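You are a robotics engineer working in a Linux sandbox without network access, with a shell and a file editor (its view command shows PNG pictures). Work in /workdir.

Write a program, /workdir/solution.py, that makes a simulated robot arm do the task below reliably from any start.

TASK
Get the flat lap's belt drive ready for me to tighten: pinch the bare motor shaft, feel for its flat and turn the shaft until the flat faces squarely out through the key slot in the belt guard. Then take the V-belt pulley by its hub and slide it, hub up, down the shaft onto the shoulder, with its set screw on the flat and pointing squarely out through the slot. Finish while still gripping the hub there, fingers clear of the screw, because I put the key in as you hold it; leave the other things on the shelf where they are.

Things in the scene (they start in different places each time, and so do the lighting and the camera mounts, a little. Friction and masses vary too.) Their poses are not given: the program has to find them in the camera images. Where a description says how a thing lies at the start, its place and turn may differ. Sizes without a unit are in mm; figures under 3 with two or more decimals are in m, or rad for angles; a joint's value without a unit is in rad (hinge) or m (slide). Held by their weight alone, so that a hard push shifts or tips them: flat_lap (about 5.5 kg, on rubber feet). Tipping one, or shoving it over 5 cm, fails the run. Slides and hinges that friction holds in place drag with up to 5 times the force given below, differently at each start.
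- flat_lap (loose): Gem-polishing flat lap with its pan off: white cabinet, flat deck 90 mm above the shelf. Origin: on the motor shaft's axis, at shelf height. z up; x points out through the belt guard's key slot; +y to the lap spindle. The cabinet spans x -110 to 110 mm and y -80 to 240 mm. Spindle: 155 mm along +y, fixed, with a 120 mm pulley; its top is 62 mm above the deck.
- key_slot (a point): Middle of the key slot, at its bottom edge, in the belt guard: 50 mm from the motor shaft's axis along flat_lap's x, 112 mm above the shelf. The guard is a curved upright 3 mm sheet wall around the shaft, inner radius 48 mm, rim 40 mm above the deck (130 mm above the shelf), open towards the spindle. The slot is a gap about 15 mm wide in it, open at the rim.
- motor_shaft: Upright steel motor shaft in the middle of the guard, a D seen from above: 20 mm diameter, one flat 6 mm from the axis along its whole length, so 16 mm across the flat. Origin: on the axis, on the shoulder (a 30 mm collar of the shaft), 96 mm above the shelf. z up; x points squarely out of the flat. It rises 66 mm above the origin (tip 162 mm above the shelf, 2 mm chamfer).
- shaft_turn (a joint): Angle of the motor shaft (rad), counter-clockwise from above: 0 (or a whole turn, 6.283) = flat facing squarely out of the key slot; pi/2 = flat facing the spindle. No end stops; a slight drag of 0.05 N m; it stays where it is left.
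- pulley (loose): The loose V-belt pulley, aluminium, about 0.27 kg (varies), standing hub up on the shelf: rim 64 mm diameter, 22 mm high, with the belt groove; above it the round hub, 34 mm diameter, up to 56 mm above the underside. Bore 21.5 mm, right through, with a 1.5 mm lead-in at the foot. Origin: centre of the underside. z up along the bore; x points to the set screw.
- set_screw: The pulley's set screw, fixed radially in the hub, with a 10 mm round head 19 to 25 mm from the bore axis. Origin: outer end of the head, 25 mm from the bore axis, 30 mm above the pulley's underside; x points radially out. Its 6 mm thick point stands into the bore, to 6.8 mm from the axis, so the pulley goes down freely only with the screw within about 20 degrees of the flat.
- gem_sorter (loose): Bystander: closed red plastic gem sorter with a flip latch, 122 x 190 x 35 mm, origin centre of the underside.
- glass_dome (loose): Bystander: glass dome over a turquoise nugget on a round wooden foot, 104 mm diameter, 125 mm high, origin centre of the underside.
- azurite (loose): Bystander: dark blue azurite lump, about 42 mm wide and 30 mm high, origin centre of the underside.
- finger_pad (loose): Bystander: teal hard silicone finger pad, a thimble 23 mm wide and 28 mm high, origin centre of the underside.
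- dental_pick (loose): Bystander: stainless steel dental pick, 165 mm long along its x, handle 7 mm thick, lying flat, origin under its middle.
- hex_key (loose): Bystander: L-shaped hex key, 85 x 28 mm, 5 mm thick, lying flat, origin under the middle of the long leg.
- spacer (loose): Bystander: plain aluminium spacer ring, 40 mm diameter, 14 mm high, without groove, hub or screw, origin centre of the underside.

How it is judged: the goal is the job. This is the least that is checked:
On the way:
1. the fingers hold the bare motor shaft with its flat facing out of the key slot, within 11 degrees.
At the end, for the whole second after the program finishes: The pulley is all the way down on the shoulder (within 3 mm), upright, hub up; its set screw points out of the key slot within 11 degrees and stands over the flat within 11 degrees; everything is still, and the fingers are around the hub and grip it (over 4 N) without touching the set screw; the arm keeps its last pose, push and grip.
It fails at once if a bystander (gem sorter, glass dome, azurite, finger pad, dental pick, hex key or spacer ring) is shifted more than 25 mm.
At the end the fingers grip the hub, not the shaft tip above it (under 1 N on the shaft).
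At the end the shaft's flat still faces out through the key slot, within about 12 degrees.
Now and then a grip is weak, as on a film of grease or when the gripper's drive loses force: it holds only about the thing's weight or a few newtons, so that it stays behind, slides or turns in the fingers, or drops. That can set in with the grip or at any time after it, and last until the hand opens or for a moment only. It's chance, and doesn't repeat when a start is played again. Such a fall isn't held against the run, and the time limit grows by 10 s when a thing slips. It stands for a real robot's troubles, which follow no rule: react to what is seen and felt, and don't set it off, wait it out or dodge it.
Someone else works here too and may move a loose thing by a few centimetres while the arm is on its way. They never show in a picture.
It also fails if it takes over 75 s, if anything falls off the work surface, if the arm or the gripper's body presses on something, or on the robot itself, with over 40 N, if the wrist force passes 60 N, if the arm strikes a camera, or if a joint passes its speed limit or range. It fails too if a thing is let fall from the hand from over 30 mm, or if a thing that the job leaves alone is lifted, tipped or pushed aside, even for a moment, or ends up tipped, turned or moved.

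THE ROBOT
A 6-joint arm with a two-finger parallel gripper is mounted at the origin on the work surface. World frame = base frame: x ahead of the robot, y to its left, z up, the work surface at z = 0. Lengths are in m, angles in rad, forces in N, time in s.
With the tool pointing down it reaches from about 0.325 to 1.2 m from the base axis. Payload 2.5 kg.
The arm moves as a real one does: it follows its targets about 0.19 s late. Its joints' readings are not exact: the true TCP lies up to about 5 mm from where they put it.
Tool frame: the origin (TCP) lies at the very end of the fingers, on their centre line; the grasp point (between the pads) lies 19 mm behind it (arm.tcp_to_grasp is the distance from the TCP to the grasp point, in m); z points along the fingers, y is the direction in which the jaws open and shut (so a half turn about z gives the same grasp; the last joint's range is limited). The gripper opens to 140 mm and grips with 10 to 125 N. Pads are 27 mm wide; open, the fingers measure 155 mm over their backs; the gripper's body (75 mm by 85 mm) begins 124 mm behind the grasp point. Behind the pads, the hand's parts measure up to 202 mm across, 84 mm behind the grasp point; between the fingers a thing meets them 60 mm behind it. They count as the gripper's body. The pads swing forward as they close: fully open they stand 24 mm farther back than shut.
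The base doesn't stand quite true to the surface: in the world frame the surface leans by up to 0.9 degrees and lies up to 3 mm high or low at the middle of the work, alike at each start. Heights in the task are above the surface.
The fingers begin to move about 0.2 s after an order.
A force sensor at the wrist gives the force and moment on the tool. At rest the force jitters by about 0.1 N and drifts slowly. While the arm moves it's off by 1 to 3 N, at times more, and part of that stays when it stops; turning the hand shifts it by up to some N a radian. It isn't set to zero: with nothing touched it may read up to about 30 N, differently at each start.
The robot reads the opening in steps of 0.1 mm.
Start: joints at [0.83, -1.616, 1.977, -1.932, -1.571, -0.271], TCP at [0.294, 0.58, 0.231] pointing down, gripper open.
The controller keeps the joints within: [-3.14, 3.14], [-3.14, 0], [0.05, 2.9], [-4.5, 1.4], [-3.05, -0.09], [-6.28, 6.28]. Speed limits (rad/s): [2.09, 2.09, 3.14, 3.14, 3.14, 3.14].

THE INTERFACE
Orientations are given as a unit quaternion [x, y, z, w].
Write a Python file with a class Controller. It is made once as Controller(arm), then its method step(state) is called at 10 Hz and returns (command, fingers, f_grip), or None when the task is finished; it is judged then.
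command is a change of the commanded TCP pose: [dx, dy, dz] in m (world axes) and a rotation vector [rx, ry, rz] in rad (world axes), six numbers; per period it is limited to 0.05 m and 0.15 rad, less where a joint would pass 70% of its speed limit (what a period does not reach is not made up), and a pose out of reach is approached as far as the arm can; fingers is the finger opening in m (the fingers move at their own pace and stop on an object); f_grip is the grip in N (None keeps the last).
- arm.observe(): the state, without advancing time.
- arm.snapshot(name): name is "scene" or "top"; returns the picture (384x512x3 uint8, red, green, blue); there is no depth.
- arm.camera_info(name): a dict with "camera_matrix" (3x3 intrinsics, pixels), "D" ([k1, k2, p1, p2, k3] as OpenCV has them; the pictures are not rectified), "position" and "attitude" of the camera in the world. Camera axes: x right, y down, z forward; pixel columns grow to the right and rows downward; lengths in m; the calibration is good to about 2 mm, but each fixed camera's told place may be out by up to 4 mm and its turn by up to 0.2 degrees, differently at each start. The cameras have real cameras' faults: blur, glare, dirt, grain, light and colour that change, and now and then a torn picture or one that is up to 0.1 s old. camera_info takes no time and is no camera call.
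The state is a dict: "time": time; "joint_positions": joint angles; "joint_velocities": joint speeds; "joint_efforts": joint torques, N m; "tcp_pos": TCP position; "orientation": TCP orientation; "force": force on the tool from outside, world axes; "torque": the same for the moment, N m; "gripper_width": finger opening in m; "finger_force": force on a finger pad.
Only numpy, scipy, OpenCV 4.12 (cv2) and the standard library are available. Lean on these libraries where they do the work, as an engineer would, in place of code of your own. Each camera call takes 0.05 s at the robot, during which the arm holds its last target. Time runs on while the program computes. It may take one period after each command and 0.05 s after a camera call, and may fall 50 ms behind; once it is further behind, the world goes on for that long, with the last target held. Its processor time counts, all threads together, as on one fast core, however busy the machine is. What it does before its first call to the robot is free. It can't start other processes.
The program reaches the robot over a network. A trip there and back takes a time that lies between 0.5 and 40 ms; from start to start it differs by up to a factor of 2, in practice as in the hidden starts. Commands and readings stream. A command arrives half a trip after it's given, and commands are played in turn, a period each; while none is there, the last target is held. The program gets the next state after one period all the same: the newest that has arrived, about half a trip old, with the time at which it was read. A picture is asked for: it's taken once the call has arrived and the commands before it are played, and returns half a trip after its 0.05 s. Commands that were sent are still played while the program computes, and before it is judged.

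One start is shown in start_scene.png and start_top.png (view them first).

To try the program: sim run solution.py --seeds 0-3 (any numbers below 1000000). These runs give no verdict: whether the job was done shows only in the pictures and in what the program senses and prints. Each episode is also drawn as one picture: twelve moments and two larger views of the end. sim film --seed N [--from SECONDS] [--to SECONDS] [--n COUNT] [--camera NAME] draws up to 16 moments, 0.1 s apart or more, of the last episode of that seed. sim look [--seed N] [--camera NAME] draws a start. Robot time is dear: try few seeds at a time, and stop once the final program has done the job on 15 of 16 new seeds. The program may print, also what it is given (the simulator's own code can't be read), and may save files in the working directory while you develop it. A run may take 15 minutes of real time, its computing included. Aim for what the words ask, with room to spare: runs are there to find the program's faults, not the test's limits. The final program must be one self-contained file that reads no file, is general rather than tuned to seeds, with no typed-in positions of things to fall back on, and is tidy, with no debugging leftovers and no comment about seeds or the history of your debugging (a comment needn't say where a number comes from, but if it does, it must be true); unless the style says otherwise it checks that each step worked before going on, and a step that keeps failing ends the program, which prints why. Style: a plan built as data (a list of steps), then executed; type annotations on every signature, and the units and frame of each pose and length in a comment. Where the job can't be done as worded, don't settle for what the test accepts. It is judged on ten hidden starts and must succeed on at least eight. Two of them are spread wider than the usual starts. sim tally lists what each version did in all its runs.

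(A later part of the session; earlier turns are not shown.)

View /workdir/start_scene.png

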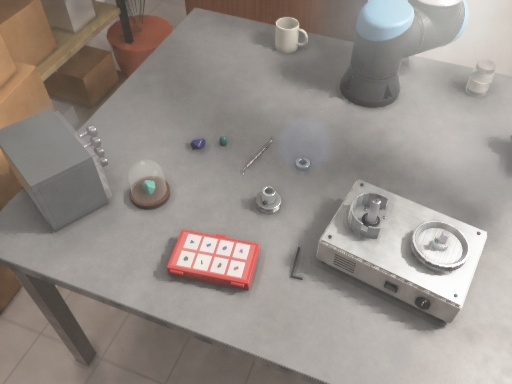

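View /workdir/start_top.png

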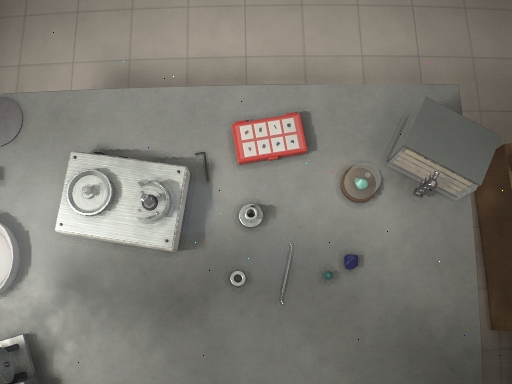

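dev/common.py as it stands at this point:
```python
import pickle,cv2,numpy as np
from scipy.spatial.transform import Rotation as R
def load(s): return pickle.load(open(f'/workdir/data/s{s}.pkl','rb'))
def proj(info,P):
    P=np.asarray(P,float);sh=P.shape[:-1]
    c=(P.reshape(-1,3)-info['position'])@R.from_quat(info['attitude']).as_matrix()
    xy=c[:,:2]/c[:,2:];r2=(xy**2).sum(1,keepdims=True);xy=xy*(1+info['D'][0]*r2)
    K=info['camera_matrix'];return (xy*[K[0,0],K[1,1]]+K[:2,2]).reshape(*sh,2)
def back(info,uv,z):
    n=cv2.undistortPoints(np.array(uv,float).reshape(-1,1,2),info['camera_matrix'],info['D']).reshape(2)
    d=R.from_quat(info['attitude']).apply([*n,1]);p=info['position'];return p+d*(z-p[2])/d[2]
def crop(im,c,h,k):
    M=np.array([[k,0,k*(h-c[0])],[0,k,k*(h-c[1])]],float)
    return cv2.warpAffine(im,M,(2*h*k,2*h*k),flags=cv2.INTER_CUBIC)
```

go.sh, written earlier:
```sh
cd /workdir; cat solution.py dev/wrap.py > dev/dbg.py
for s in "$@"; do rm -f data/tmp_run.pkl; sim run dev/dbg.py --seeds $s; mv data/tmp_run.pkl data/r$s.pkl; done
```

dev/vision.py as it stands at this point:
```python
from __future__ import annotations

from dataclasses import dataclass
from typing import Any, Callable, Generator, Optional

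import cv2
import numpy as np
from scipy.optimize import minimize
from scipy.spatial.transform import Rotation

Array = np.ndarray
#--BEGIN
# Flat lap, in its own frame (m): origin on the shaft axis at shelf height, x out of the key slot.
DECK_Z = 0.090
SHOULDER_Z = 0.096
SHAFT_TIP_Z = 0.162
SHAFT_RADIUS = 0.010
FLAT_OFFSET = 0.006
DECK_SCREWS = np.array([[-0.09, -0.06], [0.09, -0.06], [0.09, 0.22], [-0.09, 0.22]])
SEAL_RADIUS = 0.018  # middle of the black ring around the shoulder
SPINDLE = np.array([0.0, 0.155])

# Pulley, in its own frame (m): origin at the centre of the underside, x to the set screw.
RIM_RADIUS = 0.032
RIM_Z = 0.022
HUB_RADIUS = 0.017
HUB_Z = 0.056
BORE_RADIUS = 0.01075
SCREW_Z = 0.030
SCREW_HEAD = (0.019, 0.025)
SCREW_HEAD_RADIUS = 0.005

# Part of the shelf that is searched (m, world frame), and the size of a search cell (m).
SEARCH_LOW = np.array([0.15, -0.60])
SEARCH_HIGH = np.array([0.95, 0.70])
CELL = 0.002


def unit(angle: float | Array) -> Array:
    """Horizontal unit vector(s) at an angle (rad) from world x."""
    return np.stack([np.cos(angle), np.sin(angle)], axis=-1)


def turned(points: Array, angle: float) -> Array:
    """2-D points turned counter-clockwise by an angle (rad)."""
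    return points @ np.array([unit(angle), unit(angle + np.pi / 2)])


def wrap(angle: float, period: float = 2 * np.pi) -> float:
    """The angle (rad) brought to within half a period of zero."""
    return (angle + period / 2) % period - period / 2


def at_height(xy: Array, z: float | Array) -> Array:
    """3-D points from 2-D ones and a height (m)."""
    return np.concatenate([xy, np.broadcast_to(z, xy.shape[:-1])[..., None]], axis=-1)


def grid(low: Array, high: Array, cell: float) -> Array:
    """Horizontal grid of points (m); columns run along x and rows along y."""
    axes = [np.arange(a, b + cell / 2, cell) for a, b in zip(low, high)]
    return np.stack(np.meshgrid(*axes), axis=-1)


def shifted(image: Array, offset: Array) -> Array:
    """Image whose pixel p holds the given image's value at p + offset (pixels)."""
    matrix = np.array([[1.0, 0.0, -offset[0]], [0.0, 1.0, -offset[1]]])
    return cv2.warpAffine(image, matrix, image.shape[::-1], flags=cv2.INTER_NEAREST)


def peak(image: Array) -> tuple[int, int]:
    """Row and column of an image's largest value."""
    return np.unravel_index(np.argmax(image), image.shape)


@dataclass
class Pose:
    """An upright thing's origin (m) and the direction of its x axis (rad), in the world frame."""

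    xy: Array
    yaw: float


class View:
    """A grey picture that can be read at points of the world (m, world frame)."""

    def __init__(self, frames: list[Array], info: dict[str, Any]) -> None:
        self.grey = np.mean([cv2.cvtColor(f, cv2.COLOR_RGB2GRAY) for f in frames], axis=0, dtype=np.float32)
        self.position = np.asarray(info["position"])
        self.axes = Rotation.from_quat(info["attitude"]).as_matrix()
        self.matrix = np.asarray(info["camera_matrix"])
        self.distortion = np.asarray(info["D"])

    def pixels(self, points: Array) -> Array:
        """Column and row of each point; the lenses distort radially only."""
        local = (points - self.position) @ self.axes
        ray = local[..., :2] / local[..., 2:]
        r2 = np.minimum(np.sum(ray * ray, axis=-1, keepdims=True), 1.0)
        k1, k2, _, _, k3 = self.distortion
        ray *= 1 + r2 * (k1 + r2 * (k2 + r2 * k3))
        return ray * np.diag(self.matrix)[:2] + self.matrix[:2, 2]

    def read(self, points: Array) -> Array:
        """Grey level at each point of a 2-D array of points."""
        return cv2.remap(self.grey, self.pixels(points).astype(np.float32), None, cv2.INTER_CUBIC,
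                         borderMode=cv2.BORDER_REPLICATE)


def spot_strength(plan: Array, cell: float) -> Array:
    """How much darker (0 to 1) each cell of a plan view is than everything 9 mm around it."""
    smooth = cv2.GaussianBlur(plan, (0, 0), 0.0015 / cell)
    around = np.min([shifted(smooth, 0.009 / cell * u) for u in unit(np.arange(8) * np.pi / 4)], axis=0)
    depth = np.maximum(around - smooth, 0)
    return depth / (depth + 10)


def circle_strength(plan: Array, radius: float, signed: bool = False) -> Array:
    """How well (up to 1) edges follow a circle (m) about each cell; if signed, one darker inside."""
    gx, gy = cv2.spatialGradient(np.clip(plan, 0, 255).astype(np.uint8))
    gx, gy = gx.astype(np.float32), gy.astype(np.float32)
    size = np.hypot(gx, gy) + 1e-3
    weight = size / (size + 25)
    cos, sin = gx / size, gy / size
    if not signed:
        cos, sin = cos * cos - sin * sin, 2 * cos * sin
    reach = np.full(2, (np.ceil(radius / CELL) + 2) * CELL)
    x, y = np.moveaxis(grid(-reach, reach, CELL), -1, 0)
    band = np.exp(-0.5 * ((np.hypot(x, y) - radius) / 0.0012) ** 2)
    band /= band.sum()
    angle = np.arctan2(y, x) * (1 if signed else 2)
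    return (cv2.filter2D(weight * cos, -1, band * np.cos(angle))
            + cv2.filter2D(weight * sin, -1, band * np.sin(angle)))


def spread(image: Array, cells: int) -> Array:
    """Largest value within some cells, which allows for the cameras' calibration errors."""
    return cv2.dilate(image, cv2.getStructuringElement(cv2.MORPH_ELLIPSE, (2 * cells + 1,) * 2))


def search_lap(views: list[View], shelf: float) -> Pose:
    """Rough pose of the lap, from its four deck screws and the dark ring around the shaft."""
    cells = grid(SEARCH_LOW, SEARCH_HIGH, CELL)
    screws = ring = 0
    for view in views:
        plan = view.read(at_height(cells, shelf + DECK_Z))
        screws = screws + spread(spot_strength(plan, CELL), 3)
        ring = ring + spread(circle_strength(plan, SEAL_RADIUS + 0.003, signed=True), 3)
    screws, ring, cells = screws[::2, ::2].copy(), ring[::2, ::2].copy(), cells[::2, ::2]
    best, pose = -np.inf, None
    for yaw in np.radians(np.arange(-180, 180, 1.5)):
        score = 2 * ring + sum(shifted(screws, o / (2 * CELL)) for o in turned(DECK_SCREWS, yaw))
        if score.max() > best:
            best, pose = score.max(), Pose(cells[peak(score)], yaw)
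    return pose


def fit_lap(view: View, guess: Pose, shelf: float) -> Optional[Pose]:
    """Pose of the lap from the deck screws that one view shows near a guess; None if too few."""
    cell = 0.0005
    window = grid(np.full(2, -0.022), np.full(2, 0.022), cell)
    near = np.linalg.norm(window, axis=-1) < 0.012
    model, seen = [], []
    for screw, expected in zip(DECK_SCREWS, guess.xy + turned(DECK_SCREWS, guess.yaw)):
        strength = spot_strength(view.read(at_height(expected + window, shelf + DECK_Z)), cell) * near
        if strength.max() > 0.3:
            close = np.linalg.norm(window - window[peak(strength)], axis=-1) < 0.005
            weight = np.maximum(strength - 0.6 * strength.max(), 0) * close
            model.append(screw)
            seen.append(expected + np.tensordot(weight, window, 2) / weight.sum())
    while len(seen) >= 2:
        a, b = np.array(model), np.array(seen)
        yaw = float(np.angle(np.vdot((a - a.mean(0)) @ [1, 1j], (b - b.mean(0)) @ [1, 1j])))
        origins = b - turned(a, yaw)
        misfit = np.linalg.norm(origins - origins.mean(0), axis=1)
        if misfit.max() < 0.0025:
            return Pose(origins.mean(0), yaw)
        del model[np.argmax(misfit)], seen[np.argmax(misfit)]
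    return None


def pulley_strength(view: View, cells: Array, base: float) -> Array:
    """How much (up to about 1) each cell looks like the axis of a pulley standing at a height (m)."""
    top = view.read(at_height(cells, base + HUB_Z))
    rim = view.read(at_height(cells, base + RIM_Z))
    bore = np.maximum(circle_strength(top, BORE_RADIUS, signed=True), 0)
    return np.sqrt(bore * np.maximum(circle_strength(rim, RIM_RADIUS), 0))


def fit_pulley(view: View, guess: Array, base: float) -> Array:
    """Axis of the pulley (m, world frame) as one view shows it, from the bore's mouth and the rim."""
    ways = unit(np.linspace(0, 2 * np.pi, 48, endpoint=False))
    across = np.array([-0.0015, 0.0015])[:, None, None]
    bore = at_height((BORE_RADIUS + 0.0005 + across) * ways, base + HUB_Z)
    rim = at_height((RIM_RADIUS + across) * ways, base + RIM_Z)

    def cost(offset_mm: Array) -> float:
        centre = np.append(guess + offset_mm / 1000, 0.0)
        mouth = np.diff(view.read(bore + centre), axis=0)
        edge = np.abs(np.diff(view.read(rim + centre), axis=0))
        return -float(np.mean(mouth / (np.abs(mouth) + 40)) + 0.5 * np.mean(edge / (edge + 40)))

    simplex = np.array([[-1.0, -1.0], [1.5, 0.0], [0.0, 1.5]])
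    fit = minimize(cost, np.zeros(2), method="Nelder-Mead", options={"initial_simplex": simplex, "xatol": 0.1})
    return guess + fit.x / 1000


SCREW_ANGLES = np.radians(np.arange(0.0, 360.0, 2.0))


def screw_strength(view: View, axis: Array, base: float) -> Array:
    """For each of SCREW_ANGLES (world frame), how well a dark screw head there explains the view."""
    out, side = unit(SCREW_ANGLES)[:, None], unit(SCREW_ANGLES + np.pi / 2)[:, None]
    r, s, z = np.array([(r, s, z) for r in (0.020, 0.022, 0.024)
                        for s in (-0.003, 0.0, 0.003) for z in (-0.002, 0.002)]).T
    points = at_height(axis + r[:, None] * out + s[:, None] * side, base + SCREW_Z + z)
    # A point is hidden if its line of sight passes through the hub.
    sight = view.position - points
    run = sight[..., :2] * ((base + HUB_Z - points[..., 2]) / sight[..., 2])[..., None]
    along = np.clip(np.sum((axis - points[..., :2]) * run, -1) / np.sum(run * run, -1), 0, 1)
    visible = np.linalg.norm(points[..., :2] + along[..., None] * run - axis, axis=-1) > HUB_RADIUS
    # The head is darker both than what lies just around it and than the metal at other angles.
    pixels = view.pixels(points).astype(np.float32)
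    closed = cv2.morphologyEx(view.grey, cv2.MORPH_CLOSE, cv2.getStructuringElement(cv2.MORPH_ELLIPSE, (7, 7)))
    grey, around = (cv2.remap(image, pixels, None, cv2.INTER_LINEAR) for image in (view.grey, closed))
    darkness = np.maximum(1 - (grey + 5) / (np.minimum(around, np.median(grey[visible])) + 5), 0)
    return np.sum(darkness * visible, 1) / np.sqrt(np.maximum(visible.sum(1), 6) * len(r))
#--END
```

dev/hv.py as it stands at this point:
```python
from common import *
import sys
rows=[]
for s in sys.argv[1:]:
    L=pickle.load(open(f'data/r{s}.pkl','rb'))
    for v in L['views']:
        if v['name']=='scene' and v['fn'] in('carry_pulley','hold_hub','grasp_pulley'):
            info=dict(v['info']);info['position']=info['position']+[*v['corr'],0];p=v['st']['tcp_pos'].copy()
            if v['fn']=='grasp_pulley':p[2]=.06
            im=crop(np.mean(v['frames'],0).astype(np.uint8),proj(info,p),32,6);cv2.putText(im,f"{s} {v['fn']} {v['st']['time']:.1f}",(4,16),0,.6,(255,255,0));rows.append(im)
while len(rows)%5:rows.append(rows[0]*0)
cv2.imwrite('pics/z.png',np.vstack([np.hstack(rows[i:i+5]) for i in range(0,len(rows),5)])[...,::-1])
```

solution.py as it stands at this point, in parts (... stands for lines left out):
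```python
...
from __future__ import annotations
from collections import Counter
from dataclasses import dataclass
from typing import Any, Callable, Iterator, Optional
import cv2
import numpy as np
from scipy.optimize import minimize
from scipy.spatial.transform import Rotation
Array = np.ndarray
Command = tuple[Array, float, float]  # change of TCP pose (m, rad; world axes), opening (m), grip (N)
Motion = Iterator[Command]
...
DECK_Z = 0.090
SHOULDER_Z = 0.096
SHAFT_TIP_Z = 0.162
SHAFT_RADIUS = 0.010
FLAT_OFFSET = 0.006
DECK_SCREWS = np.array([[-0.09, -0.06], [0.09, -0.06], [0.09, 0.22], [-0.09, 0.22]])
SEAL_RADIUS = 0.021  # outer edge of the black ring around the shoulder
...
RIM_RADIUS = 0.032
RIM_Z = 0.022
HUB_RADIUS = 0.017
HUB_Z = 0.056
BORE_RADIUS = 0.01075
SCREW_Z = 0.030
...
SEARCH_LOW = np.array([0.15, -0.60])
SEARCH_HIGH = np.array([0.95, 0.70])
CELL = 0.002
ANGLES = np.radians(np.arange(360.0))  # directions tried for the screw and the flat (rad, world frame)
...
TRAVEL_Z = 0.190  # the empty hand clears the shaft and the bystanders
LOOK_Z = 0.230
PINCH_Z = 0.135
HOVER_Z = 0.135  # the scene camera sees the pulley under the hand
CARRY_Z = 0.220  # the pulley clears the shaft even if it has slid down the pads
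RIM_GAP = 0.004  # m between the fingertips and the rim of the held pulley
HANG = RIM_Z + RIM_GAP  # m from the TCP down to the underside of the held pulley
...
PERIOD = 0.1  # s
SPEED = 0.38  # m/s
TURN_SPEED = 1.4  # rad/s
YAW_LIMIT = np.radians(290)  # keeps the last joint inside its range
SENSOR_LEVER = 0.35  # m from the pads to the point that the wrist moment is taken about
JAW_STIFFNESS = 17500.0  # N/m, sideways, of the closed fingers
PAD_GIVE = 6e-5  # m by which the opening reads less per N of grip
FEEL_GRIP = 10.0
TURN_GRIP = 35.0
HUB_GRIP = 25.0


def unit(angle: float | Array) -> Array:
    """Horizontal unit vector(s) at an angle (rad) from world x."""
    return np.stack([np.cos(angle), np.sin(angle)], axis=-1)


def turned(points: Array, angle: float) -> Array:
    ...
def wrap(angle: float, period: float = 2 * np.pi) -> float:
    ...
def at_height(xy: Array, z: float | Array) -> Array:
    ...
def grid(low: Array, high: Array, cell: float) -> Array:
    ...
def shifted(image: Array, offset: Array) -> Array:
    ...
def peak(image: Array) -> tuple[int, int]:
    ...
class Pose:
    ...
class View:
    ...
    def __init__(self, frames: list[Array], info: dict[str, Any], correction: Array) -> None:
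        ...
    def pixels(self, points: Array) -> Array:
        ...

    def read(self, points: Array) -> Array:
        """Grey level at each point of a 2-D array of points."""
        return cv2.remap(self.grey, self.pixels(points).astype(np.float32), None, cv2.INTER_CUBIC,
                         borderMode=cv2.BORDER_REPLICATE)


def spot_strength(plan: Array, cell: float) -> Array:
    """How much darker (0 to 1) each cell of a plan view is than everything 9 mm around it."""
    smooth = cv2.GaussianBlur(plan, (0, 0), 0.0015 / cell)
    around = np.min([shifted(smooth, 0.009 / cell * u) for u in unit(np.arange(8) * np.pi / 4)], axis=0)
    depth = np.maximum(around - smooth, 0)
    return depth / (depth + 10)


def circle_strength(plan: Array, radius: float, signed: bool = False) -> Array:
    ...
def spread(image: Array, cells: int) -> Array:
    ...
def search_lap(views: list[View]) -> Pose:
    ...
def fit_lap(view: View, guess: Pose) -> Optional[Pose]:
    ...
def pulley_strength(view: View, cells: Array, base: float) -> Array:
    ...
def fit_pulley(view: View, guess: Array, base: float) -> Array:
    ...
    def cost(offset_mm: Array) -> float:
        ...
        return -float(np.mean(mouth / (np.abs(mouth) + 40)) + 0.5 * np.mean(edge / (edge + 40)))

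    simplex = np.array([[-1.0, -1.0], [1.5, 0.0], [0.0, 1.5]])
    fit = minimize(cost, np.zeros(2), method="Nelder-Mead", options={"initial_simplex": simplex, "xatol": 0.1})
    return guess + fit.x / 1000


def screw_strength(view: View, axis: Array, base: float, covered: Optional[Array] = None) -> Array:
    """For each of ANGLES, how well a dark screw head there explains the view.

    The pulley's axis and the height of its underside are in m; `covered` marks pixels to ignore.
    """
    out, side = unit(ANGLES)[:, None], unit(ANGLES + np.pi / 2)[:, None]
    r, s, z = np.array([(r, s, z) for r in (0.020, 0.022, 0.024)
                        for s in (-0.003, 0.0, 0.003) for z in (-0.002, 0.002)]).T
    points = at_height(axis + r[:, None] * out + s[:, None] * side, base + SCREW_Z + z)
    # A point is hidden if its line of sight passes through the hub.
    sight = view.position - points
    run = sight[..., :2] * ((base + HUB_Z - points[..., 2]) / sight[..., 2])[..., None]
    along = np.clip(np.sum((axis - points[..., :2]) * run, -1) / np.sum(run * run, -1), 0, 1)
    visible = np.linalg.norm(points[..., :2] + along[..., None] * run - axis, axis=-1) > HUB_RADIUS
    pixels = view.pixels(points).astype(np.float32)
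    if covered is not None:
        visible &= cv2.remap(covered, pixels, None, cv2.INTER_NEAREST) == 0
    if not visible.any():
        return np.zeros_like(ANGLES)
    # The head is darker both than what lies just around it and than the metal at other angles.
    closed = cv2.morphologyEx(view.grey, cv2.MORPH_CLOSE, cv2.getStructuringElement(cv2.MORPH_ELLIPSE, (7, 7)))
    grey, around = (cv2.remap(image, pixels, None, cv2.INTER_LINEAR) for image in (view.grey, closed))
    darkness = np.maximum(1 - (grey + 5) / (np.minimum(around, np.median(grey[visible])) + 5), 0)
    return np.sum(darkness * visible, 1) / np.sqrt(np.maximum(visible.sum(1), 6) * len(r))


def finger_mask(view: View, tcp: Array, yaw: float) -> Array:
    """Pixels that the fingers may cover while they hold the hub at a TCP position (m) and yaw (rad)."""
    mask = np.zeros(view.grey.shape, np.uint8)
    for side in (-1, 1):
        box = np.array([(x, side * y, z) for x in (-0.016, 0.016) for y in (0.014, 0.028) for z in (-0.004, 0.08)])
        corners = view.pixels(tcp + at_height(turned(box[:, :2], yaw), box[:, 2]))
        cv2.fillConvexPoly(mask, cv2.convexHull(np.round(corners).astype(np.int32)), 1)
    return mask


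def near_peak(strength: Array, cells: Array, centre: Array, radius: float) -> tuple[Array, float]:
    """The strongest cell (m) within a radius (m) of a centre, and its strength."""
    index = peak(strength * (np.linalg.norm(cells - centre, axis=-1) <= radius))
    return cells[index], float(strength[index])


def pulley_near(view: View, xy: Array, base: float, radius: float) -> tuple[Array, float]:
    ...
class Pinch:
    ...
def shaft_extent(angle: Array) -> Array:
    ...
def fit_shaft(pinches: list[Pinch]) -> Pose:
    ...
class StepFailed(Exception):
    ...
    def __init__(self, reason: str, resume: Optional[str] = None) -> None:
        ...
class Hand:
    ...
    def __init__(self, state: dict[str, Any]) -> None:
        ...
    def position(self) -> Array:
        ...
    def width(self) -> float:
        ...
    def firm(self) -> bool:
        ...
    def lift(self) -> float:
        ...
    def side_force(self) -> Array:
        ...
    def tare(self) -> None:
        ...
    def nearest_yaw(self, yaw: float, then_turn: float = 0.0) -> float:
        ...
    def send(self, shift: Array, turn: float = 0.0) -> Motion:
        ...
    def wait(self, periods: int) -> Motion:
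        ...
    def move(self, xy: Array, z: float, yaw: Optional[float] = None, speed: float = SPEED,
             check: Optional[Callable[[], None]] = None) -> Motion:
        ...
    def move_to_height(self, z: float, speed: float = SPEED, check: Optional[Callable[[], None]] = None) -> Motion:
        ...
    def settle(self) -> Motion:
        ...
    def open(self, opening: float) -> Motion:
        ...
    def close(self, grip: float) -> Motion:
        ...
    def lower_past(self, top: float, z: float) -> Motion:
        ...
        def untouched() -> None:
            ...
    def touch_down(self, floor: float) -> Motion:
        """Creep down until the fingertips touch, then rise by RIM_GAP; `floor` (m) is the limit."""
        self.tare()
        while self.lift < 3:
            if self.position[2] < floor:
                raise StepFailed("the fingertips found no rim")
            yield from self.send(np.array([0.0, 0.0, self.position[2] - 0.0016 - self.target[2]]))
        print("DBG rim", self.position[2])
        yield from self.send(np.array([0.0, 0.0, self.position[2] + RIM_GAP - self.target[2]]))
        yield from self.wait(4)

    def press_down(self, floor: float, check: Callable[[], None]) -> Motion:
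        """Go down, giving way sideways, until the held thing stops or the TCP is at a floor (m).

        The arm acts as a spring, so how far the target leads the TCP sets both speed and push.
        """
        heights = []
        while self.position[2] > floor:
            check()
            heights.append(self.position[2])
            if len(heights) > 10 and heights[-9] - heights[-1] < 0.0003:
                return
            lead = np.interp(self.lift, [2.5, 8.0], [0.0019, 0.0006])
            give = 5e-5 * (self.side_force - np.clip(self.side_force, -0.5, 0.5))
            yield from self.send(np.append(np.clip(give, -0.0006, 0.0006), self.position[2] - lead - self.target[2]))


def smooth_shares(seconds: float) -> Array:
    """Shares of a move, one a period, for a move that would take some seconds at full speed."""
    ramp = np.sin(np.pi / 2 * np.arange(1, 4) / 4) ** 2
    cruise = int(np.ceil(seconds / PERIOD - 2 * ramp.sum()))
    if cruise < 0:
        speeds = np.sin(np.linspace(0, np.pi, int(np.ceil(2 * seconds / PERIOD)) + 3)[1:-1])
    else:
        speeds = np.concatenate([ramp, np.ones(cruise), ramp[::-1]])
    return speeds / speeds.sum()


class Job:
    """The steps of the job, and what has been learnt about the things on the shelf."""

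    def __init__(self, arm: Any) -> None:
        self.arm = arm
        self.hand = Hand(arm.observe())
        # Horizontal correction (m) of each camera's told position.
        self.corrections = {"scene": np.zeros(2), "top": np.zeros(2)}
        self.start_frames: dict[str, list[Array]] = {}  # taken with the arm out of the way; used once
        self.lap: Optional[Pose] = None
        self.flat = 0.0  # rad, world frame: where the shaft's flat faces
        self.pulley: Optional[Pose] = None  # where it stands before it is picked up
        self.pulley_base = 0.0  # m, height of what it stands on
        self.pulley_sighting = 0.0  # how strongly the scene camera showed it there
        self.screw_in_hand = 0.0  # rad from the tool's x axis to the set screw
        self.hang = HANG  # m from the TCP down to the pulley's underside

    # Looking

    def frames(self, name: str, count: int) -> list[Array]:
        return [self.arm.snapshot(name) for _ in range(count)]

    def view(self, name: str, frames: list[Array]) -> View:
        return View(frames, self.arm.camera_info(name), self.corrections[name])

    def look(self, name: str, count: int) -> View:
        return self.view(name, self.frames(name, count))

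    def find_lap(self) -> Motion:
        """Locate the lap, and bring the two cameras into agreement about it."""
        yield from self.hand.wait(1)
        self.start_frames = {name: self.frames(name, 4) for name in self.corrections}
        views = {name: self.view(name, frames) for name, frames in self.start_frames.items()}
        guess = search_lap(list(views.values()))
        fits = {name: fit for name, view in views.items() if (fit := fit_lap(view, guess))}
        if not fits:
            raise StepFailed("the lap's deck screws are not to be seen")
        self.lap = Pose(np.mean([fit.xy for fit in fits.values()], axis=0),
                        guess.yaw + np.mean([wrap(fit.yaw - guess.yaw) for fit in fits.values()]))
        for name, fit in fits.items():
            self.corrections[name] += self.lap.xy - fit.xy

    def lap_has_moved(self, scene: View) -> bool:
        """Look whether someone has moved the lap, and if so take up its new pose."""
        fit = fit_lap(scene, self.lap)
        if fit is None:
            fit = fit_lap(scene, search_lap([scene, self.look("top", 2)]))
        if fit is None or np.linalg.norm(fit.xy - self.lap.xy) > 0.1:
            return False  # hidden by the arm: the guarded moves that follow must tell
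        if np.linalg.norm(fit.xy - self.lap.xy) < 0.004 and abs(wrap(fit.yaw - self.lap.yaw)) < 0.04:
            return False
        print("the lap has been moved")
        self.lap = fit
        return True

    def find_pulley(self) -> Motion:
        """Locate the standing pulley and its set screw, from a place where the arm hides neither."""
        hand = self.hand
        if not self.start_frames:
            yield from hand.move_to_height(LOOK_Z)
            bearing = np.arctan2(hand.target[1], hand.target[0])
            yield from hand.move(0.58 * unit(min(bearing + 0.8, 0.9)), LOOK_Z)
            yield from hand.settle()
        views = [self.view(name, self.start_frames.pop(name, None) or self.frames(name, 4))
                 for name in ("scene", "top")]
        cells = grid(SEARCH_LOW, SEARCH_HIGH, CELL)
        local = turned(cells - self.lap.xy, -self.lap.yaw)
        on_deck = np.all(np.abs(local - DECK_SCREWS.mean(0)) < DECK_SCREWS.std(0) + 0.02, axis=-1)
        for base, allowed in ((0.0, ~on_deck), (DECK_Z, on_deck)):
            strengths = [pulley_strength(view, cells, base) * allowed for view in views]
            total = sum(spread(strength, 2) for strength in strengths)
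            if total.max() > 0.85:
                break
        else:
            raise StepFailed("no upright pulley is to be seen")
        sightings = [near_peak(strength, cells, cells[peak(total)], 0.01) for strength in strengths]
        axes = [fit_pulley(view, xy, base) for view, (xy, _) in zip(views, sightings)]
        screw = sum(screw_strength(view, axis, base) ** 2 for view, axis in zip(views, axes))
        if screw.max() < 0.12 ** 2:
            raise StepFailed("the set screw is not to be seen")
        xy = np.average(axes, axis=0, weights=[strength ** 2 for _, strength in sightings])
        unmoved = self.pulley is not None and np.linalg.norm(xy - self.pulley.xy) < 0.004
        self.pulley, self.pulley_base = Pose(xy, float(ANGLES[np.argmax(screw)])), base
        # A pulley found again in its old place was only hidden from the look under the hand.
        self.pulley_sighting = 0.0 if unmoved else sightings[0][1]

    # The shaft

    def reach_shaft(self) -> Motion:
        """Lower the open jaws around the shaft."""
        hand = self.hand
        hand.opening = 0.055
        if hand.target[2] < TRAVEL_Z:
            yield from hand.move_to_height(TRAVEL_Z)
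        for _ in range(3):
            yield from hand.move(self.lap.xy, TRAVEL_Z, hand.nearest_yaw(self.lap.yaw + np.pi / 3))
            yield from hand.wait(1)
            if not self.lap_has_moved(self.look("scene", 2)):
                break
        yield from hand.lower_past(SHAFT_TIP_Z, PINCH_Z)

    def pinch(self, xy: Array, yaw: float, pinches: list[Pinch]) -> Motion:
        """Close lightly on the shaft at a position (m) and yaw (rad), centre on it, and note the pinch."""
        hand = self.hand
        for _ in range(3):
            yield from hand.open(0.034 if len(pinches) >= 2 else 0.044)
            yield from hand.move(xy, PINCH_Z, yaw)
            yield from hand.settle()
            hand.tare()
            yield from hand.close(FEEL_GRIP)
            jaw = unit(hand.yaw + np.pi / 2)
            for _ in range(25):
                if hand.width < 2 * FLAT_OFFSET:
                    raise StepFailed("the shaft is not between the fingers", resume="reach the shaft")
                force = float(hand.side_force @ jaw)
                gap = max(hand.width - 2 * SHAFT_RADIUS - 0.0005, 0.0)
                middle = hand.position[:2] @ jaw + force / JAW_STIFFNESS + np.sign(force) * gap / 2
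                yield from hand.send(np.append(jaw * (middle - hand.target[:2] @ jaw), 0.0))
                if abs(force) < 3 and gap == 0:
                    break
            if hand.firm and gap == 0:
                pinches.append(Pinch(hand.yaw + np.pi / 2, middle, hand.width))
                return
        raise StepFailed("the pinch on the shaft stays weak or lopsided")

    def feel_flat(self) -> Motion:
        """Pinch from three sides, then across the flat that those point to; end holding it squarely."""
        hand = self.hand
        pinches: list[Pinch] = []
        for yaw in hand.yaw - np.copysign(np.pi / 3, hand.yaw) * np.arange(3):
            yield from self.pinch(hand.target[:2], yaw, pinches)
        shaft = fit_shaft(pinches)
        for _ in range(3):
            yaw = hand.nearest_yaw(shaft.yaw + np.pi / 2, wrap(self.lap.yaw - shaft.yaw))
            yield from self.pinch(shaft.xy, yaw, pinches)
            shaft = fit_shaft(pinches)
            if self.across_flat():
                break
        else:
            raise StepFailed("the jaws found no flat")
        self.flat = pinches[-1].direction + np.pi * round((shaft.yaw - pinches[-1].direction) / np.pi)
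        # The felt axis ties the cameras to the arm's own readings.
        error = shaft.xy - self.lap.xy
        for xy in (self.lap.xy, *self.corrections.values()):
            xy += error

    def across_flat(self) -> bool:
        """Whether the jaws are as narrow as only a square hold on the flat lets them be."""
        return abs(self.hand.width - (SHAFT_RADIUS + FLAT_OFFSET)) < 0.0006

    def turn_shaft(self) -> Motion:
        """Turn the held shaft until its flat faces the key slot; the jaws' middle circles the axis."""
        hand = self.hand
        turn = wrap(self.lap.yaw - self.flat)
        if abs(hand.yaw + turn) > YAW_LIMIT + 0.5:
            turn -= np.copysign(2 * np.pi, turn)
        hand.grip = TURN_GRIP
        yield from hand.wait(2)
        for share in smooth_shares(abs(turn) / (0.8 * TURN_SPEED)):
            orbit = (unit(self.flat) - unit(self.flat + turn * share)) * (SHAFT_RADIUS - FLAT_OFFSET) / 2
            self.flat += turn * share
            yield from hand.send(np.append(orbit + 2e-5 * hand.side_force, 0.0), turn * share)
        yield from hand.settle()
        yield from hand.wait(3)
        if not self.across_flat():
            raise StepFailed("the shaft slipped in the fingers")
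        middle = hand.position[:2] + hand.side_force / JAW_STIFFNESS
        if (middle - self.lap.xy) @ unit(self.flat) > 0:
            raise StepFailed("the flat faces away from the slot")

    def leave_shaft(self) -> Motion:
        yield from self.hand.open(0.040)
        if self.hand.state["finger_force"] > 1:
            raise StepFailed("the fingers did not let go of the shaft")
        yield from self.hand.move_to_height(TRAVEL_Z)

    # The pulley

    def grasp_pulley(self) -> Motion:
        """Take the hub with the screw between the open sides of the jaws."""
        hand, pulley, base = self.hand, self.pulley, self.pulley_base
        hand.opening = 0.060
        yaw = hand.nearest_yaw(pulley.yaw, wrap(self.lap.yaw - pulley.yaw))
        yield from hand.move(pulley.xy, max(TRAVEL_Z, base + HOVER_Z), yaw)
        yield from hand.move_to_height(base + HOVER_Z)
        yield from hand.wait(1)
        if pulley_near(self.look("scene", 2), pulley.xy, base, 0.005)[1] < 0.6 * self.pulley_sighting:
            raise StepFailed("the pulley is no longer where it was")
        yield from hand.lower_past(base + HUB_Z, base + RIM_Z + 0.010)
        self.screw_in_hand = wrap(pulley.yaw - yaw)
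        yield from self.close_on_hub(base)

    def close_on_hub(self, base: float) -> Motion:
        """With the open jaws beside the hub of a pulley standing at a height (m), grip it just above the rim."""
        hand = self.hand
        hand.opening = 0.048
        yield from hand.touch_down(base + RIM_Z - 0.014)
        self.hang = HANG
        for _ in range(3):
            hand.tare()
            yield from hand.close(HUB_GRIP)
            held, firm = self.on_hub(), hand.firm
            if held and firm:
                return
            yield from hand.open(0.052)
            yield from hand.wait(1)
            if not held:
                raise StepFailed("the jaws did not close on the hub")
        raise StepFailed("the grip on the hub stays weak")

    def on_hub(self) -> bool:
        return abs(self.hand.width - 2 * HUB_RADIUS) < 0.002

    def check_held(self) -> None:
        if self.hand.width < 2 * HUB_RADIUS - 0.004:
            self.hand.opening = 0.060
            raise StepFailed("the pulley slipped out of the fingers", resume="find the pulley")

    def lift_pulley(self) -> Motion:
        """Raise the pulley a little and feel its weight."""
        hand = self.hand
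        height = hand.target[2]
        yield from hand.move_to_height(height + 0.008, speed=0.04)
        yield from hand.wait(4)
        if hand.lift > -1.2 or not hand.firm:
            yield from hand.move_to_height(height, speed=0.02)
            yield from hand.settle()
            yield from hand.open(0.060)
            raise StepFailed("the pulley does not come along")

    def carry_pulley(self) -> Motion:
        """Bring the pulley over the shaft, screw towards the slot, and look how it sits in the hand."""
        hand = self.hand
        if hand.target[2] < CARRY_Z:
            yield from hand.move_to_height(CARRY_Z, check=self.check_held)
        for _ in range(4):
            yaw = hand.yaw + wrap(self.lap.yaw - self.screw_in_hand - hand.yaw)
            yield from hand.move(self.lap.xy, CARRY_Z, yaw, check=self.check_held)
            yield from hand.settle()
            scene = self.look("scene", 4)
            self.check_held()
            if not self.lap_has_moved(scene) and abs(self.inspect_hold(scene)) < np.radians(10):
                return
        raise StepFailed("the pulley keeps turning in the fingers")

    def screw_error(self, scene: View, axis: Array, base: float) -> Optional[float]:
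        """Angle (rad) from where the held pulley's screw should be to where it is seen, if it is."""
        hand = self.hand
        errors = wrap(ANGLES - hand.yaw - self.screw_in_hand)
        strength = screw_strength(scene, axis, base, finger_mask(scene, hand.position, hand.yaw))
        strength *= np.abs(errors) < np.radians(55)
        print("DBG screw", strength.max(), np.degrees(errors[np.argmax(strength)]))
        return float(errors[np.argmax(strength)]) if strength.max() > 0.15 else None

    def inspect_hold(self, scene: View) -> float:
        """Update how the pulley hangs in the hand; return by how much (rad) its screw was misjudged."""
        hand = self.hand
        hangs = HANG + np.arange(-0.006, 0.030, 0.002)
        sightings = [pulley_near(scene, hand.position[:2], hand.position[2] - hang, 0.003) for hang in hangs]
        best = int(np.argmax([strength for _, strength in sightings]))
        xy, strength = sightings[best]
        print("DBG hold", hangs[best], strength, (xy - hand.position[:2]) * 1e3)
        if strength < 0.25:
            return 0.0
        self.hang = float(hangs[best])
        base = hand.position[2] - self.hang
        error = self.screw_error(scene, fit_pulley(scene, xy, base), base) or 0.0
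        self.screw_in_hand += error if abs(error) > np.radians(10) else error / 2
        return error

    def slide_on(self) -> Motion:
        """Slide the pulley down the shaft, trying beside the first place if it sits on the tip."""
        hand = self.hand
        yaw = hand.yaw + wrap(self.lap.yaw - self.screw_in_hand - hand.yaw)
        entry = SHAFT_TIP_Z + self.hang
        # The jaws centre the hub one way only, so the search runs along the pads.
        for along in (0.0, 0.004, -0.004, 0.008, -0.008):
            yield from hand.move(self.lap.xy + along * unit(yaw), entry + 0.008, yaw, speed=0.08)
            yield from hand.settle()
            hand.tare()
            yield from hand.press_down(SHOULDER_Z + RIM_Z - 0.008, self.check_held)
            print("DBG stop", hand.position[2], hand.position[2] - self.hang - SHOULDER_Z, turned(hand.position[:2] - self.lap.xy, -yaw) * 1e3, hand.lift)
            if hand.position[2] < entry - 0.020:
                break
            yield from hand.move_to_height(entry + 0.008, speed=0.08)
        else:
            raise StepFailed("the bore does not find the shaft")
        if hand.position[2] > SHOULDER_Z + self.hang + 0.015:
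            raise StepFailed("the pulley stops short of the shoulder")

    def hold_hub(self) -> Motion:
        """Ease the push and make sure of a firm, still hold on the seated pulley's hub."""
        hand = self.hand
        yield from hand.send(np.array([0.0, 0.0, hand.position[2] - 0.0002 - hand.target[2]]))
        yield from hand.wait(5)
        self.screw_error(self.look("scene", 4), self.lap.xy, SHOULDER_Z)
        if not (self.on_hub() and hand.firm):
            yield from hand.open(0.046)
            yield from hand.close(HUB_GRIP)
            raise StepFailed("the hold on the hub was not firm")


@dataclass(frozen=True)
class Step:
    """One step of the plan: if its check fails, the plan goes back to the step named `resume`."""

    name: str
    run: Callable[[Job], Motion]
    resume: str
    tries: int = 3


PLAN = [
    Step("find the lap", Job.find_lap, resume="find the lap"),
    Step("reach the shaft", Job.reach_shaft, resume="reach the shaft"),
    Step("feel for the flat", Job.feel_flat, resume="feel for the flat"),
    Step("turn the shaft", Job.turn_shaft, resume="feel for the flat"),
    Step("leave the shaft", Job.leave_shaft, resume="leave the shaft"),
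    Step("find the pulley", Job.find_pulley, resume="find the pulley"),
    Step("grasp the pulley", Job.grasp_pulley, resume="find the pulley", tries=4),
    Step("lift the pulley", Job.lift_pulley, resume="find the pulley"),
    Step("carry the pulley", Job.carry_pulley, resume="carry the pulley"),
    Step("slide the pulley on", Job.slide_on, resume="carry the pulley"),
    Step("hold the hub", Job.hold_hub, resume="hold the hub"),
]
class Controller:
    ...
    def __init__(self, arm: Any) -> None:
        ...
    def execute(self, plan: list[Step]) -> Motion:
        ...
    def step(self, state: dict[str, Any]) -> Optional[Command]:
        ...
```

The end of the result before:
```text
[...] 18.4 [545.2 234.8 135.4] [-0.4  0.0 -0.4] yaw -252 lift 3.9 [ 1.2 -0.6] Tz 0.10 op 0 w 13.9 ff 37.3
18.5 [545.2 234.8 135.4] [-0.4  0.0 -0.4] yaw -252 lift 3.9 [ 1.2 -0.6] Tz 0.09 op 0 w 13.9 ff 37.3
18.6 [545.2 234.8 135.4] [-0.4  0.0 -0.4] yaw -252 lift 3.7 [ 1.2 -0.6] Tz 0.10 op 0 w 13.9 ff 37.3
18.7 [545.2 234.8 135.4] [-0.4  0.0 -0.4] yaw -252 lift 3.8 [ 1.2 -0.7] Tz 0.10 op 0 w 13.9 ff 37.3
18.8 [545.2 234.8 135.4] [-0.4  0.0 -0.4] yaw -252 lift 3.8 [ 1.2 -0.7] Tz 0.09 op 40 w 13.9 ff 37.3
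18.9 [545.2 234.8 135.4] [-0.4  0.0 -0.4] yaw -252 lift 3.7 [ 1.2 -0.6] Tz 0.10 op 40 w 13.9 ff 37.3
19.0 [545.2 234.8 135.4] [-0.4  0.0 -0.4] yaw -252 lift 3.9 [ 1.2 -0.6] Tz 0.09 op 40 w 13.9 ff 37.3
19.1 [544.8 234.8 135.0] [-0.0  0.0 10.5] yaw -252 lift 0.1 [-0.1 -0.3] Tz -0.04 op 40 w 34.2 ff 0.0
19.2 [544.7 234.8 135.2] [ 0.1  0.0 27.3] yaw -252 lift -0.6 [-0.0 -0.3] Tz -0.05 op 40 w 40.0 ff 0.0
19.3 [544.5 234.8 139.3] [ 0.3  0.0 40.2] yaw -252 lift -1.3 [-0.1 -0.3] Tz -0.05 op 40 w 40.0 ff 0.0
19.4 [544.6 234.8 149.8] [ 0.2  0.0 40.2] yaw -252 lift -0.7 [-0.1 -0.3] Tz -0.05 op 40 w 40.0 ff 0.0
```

```bash
cd /workdir; python3 - <<'E'
s=open('solution.py').read()
def rep(a,b):
    global s
    assert s.count(a)==1,(s.count(a),a)
    s=s.replace(a,b)
def between(a,b,new):
    global s
    i=s.index(a);j=s.index(b,i);s=s[:i]+new+s[j:]
# standing-pulley screw detector back to its plain form
rep('''def screw_strength(view: View, axis: Array, base: float, covered: Optional[Array] = None) -> Array:
    """For each of ANGLES, how well a dark screw head there explains the view.

    The pulley's axis and the height of its underside are in m; `covered` marks pixels to ignore.
    """
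''','''def screw_strength(view: View, axis: Array, base: float) -> Array:
    """For each of ANGLES, how dark the screw's place is on a pulley standing at an axis and height (m)."""
''')
rep('''    if covered is not None:
        visible &= cv2.remap(covered, pixels, None, cv2.INTER_NEAREST) == 0
    if not visible.any():
        return np.zeros_like(ANGLES)
''','')
between('def finger_mask','def near_peak','''def held_screw(view: View, axis: Array, tcp: Array, facing: float, heights: Array) -> Optional[tuple[float, float]]:
    """Direction (rad) and height (m) of the screw head where it shows between the fingers, if it does.

    The pulley's axis, the TCP and the heights to try are in m; `facing` (rad) is the open side of the jaws.
    """
    centre = np.append(axis, heights.mean())
    sight = centre - view.position
    right = np.append(unit(np.arctan2(sight[1], sight[0]) - np.pi / 2), 0.0)
    plane = np.array([right, np.cross(sight / np.linalg.norm(sight), right)])
    cell, reach = 0.0005, np.full(2, 0.05)
    strength = spot_strength(view.read(centre + grid(-reach, reach, cell) @ plane), cell, blur=0.002, darkest=3)
    for side in (-1, 1):
        box = np.array([(x, side * y, z) for x in (-0.015, 0.015) for y in (0.015, 0.027) for z in (-0.004, 0.08)])
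        finger = (tcp + at_height(turned(box[:, :2], facing), box[:, 2]) - centre) @ plane.T
        cv2.fillConvexPoly(strength, cv2.convexHull(((finger + reach) / cell).astype(np.int32)), 0)
    angle, height = np.meshgrid(facing + np.radians(np.arange(-45, 46)), heights)
    places = (at_height(axis + 0.023 * unit(angle), height) - centre) @ plane.T
    found = cv2.remap(strength, ((places + reach) / cell).astype(np.float32), None, cv2.INTER_LINEAR)
    print("DBG spot", found.max())
    if found.max() < 0.4:
        return None
    blobs = cv2.connectedComponents((found > 0.8 * found.max()).astype(np.uint8))[1]
    head = blobs == blobs[peak(found)]
    return float(angle[head].mean()), float(height[head].mean())


''')
between('def spot_strength','    depth =','''def spot_strength(patch: Array, cell: float, blur: float = 0.0015, darkest: int = 1) -> Array:
    """How much darker (0 to 1) each cell (m) is than the darkest few of eight places 9 mm around it."""
    smooth = cv2.GaussianBlur(patch, (0, 0), blur / cell)
    ring = np.array([shifted(smooth, 0.009 / cell * u) for u in unit(np.arange(8) * np.pi / 4)])
    around = ring.min(0) if darkest == 1 else np.sort(ring, axis=0)[:darkest].mean(0)
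''')
between('    def pinch(self','    def feel_flat','''    def pinch(self, xy: Array, yaw: float, pinches: list[Pinch]) -> Motion:
        """Pinch the shaft at a position (m) and yaw (rad), centre the jaws on it, and note the pinch.

        The jaws close slowly and the hand gives way, since a finger at full speed jolts the lap along.
        """
        hand = self.hand
        for _ in range(3):
            yield from hand.open(0.030 if len(pinches) >= 2 else 0.042)
            yield from hand.move(xy, PINCH_Z, yaw)
            yield from hand.settle()
            hand.tare()
            hand.grip = FEEL_GRIP
            jaw = unit(hand.yaw + np.pi / 2)
            hand.opening -= 0.004
            for _ in range(40):
                if hand.width < 2 * FLAT_OFFSET:
                    raise StepFailed("the shaft is not between the fingers", resume="reach the shaft")
                force = float(hand.side_force @ jaw)
                gap = max(hand.width - 2 * SHAFT_RADIUS - 0.0005, 0.0)
                middle = hand.position[:2] @ jaw + force / JAW_STIFFNESS + np.sign(force) * gap / 2
                stalled = hand.state["gripper_width"] > hand.opening + 0.007
                if stalled and gap == 0 and abs(force) < 3:
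                    break
                hand.opening = max(hand.opening - 0.002, 0.0)
                give = middle - hand.target[:2] @ jaw if abs(force) > 1 else 0.0
                yield from hand.send(np.append(jaw * give, 0.0))
            if hand.firm and gap == 0:
                pinches.append(Pinch(hand.yaw + np.pi / 2, middle, hand.width))
                hand.opening = 0.0
                return
        raise StepFailed("the pinch on the shaft stays weak or lopsided")

''')
rep('''        # The felt axis ties the cameras to the arm's own readings.
        error = shaft.xy - self.lap.xy
        for xy in (self.lap.xy, *self.corrections.values()):
            xy += error
''','''        self.felt_axis = shaft.xy
''')
rep("(middle - self.lap.xy) @","(middle - self.felt_axis) @")
rep('''        self.flat = 0.0  #''','''        self.felt_axis = np.zeros(2)  # m, where the pinches put the shaft
        self.flat = 0.0  #''')
between('    def leave_shaft','    # The pulley','''    def leave_shaft(self) -> Motion:
        """Let go and rise; then tie the cameras to the arm's own readings by the shaft's felt axis."""
        hand = self.hand
        yield from hand.open(0.040)
        if hand.state["finger_force"] > 1:
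            raise StepFailed("the fingers did not let go of the shaft")
        yield from hand.move_to_height(TRAVEL_Z)
        seen = fit_lap(self.look("scene", 2), self.lap) or self.lap
        print("DBG lap shift", (seen.xy - self.lap.xy) * 1e3, "cam err", (self.felt_axis - seen.xy) * 1e3)
        for correction in self.corrections.values():
            correction += self.felt_axis - seen.xy
        self.lap.xy = self.felt_axis

''')
rep("self.position[2] - 0.0016 - self","self.position[2] - 0.0024 - self")
rep("[0.0019, 0.0006]","[0.0024, 0.0006]")
rep("base + RIM_Z + 0.010)","base + RIM_Z + 0.007)")
between("    def check_held","    def lift_pulley",'''    def check_held(self) -> None:
        hand = self.hand
        if hand.width < 2 * HUB_RADIUS - 0.004:
            hand.opening = 0.060
            over_shaft = np.linalg.norm(hand.position[:2] - self.lap.xy) < 0.008
            raise StepFailed("the pulley slipped out of the fingers",
                             resume="secure the hold" if over_shaft else "find the pulley")

''')
rep('''            if not self.lap_has_moved(scene) and abs(self.inspect_hold(scene)) < np.radians(10):
                return
''','''            if self.lap_has_moved(scene):
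                continue
            if abs(self.sight_screw(scene, hand.position[:2], hand.position[2] - HANG - np.arange(-0.008, 0.028, 0.001))) < SCREW_DOUBT:
                return
''')
between("    def screw_error","    def slide_on",'''    def sight_screw(self, scene: View, axis: Array, bases: Array) -> float:
        """Update how the pulley sits in the hand from its screw; return the screw's misjudged angle (rad).

        `axis` (m) is where the pulley's axis is, and `bases` (m) the heights its underside may be at.
        """
        hand = self.hand
        facing = hand.yaw + np.pi * round(self.screw_in_hand / np.pi)
        sighting = held_screw(scene, axis, hand.position, facing, bases + SCREW_Z)
        if sighting is None:
            return 0.0
        error = wrap(sighting[0] - hand.yaw - self.screw_in_hand)
        # A small difference may be the error of either sighting; a large one means the pulley has turned.
        self.screw_in_hand += error / 2 if abs(error) < SCREW_DOUBT else error
        self.hang = hand.position[2] - (sighting[1] - SCREW_Z)
        print("DBG screw", np.degrees(error), "hang", self.hang)
        return error

    def screw_offset(self) -> float:
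        """Turn (rad) that would point the held pulley's screw at the key slot."""
        return wrap(self.lap.yaw - self.hand.yaw - self.screw_in_hand)

''')
rep("            yaw = hand.yaw + wrap(self.lap.yaw - self.screw_in_hand - hand.yaw)\n            yield from hand.move(self.lap.xy, CARRY_Z, yaw,","            yield from hand.move(self.lap.xy, CARRY_Z, hand.yaw + self.screw_offset(),")
rep("hand.yaw + wrap(self.lap.yaw - self.screw_in_hand - hand.yaw)","hand.yaw + self.screw_offset()")
rep("turned(hand.position[:2] - self.lap.xy, -yaw)","turned(hand.position[:2] - self.lap.xy, -self.lap.yaw)")
rep("        entry = SHAFT_TIP_Z + self.hang\n","        entry = SHAFT_TIP_Z + max(self.hang, HANG)\n")
rep("SHOULDER_Z + RIM_Z - 0.008, self","SHOULDER_Z + RIM_Z - 0.012, self")
between("    def hold_hub","\n\n@dataclass(frozen",'''    def secure_hold(self) -> Motion:
        """Ease the push; take the seated pulley's hub afresh if the hold is weak, shallow or askew."""
        hand = self.hand
        yield from hand.send(np.array([0.0, 0.0, hand.position[2] - hand.target[2]]))
        yield from hand.wait(3)
        askew = abs(wrap(self.screw_in_hand, np.pi)) > np.radians(20)
        if self.on_hub() and hand.firm and hand.position[2] < SHOULDER_Z + HANG + 0.006 and not askew:
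            return
        print("taking the hub afresh")
        screw = hand.yaw + self.screw_in_hand
        yield from hand.open(0.052)
        yield from hand.move(self.lap.xy, hand.target[2], hand.nearest_yaw(screw))
        if hand.target[2] > SHAFT_TIP_Z:
            yield from hand.lower_past(SHAFT_TIP_Z, SHOULDER_Z + RIM_Z + 0.007)
        else:
            yield from hand.move_to_height(min(hand.target[2], SHOULDER_Z + RIM_Z + 0.007), speed=0.04)
        self.screw_in_hand = wrap(screw - hand.yaw)
        yield from self.close_on_hub(SHOULDER_Z)

    def square_screw(self) -> Motion:
        """Look at the seated pulley's screw, turn it to the slot if it is off, and hold still."""
        hand = self.hand
        for _ in range(3):
            scene = self.look("scene", 4)
            seen = fit_lap(scene, self.lap) or self.lap
            self.sight_screw(scene, seen.xy, SHOULDER_Z + np.arange(-0.008, 0.009, 0.001))
            if abs(self.screw_offset()) < np.radians(3):
                break
            yield from hand.move(hand.target[:2], hand.target[2], hand.yaw + self.screw_offset())
            yield from hand.settle()
        else:
            raise StepFailed("the screw does not follow the hand")
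        yield from hand.wait(3)
        if not (self.on_hub() and hand.firm):
            raise StepFailed("the hold on the hub has gone weak")
''')
rep('''    Step("hold the hub", Job.hold_hub, resume="hold the hub"),
''','''    Step("secure the hold", Job.secure_hold, resume="find the pulley"),
    Step("square the screw", Job.square_screw, resume="secure the hold"),
''')
rep('''HUB_GRIP = 25.0
''','''HUB_GRIP = 25.0
SCREW_DOUBT = np.radians(10)  # two sightings of an unmoved screw differ by less
''')
open('solution.py','w').write(s)
E
sed -i "s/'hold_hub'/'square_screw'/g" dev/hv.py
cat > dev/hv3.py <<'E'
from common import *
import sys;sys.path.insert(0,'/workdir')
from solution import *
for s in sys.argv[1:]:
    L=pickle.load(open(f'data/r{s}.pkl','rb'))
    for v in L['views']:
        V=View(v['frames'],v['info'],v['corr']);p=v['st']['tcp_pos']
        if v['name']=='scene' and v['fn'] in('carry_pulley','hold_hub','square_screw'):
            facing=v['yaw']+np.pi*round(v['sih']/np.pi)
            if v['fn']=='carry_pulley': r=held_screw(V,p[:2],p,facing,p[2]-HANG-np.arange(-.008,.028,.001)+.03)
            else: r=held_screw(V,fit_lap(V,Pose(*v['lap'])).xy,p,facing,.126+np.arange(-.008,.009,.001))
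            print(s,v['fn'],r and (round(np.degrees(wrap(r[0]-facing)),1),round(p[2]-r[1]+.03,4)))
E
python3 dev/hv3.py 5 0 1; bash dev/go.sh 1 2 3
```

```text
DBG spot 0.8484027
5 carry_pulley (np.float64(5.6), np.float64(0.0218))
DBG spot 0.81258994
5 hold_hub (np.float64(1.5), np.float64(0.0201))
DBG spot 0.7276453
0 carry_pulley (np.float64(0.5), np.float64(0.0251))
DBG spot 0.70486313
0 hold_hub (np.float64(-4.7), np.float64(0.0286))
DBG spot 0.69486374
1 carry_pulley (np.float64(-1.6), np.float64(0.0202))
DBG spot 0.652704
1 carry_pulley (np.float64(-4.4), np.float64(0.0191))
DBG spot 0.66999334
1 hold_hub (np.float64(-4.2), np.float64(0.0199))
seed 1: ran (44.9 s, 0.4 s of it while the program computed)
  peaks (forces smoothed over 0.04 s; joint_speed as a share of its limit): {'wrist_N': 23.55, 'joint_speed': 0.64}
  printed:
      0.0 s: find the lap
      0.1 s: reach the shaft
      5.5 s: feel for the flat
    DBG pinch [(168, 18.06, -0.81), (108, 19.39, -0.13), (48, 19.96, -0.0)] flat 148 axis-vis [ 3.1 -6.5] lapyaw 18.0
    DBG pinch [(168, 18.06, -0.9), (108, 19.39, -0.19), (48, 19.96, 0.03), (-32, 16.01, 1.83)] flat 149 axis-vis [ 3.  -6.5] lapyaw 18.0
     16.1 s: turn the shaft
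     19.5 s: leave the shaft
    DBG lap shift [-0.01204261 -0.01034494] cam err [ 2.98779342 -6.46791371]
     20.2 s: find the pulley
     20.2 s: grasp the pulley
    DBG rim 0.01702982057844384
     28.3 s: lift the pulley
     29.2 s: carry the pulley
    DBG spot 0.6984094
    DBG screw -9.277108433734936 hang 0.020096385542168665
     31.7 s: slide the pulley on
    DBG stop 0.11841063762797496 0.0023142520858062954 [ 2.13008151 -0.14857945] 8.279801674339923
     42.7 s: secure the hold
     43.1 s: square the screw
    DBG spot 0.6035803
    DBG screw -3.9781124497991542 hang 0.018737097671483793
    done: holding the seated pulley, ready for the key
seed 1 drawn, picture: /workdir/pics/film_56_1.png
1 run
seed 2: ran (49.78 s, 0.62 s of it while the program computed)
  peaks (forces smoothed over 0.04 s; joint_speed as a share of its limit): {'wrist_N': 20.61, 'joint_speed': 0.41}; upsets: ['flat_lap was moved 19 mm at 2.9 s']
  printed:
      0.0 s: find the lap
      0.1 s: reach the shaft
    could not reach the shaft: the fingers landed on something
      4.9 s: reach the shaft
    the lap has been moved
      9.3 s: feel for the flat
    DBG pinch [(134, 19.81, 0.02), (74, 19.88, -0.02), (14, 16.27, 1.8)] flat 197 axis-vis [-1.6 -4.7] lapyaw -16.1
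    DBG pinch [(134, 19.81, 0.01), (74, 19.88, -0.01), (14, 16.27, 1.82), (17, 16.61, 1.59)] flat 191 axis-vis [-1.6 -4.7] lapyaw -16.1
    DBG pinch [(134, 19.81, -0.08), (74, 19.88, 0.06), (14, 16.27, 1.97), (17, 16.61, 1.75), (11, 16.01, 1.68)] flat 192 axis-vis [-1.8 -4.7] lapyaw -16.1
     20.8 s: turn the shaft
     24.5 s: leave the shaft
    DBG lap shift [-0.24168551 -0.0160012 ] cam err [-1.54795362 -4.70787949]
     25.2 s: find the pulley
     25.2 s: grasp the pulley
    DBG rim 0.016813936295818253
     33.3 s: lift the pulley
     34.2 s: carry the pulley
    DBG spot 0.7249517
    DBG screw 7.03199999999999 hang 0.02166399999999999
     36.7 s: slide the pulley on
    DBG stop 0.11795782427671314 0.0002938242767131505 [1.07206584 0.08573566] 8.357285687364772
     47.5 s: secure the hold
     48.0 s: square the screw
    DBG spot 0.7640027
    DBG screw 3.2415757575757556 hang 0.023328801762846782
    done: holding the seated pulley, ready for the key
seed 2 drawn, picture: /workdir/pics/film_57_2.png
1 run
seed 3: ran (45.6 s, 0.62 s of it while the program computed)
  peaks (forces smoothed over 0.04 s; joint_speed as a share of its limit): {'wrist_N': 18.62, 'joint_speed': 0.57}; upsets: ['flat_lap was moved 25 mm at 1.9 s']
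  printed:
      0.0 s: find the lap
      0.1 s: reach the shaft
    the lap has been moved
      6.5 s: feel for the flat
    DBG pinch [(153, 19.83, 0.0), (93, 17.92, -0.89), (33, 19.43, -0.1)] flat 75 axis-vis [ 0.8 -0.5] lapyaw 3.5
    DBG pinch [(153, 19.83, -0.02), (93, 17.92, -0.93), (33, 19.43, -0.12), (75, 15.97, -1.91)] flat 76 axis-vis [ 0.8 -0.5] lapyaw 3.5
     16.9 s: turn the shaft
     19.4 s: leave the shaft
    DBG lap shift [-0.17896476 -0.03192722] cam err [ 0.98294669 -0.46087975]
     20.1 s: find the pulley
     20.1 s: grasp the pulley
    DBG rim 0.016809583190289013
     28.2 s: lift the pulley
     29.1 s: carry the pulley
    DBG spot 0.70171154
    DBG screw -3.9909909909909707 hang 0.022297297297297347
     32.6 s: slide the pulley on
    DBG stop 0.11827759996259674 -1.9697334700613522e-05 [ 0.43934119 -0.08101466] 9.355175503057595
     43.4 s: secure the hold
     43.8 s: square the screw
    DBG spot 0.7950903
    DBG screw -0.7607545045045532 hang 0.02288618786011183
    done: holding the seated pulley, ready for the key
seed 3 drawn, picture: /workdir/pics/film_58_3.png
1 run
```

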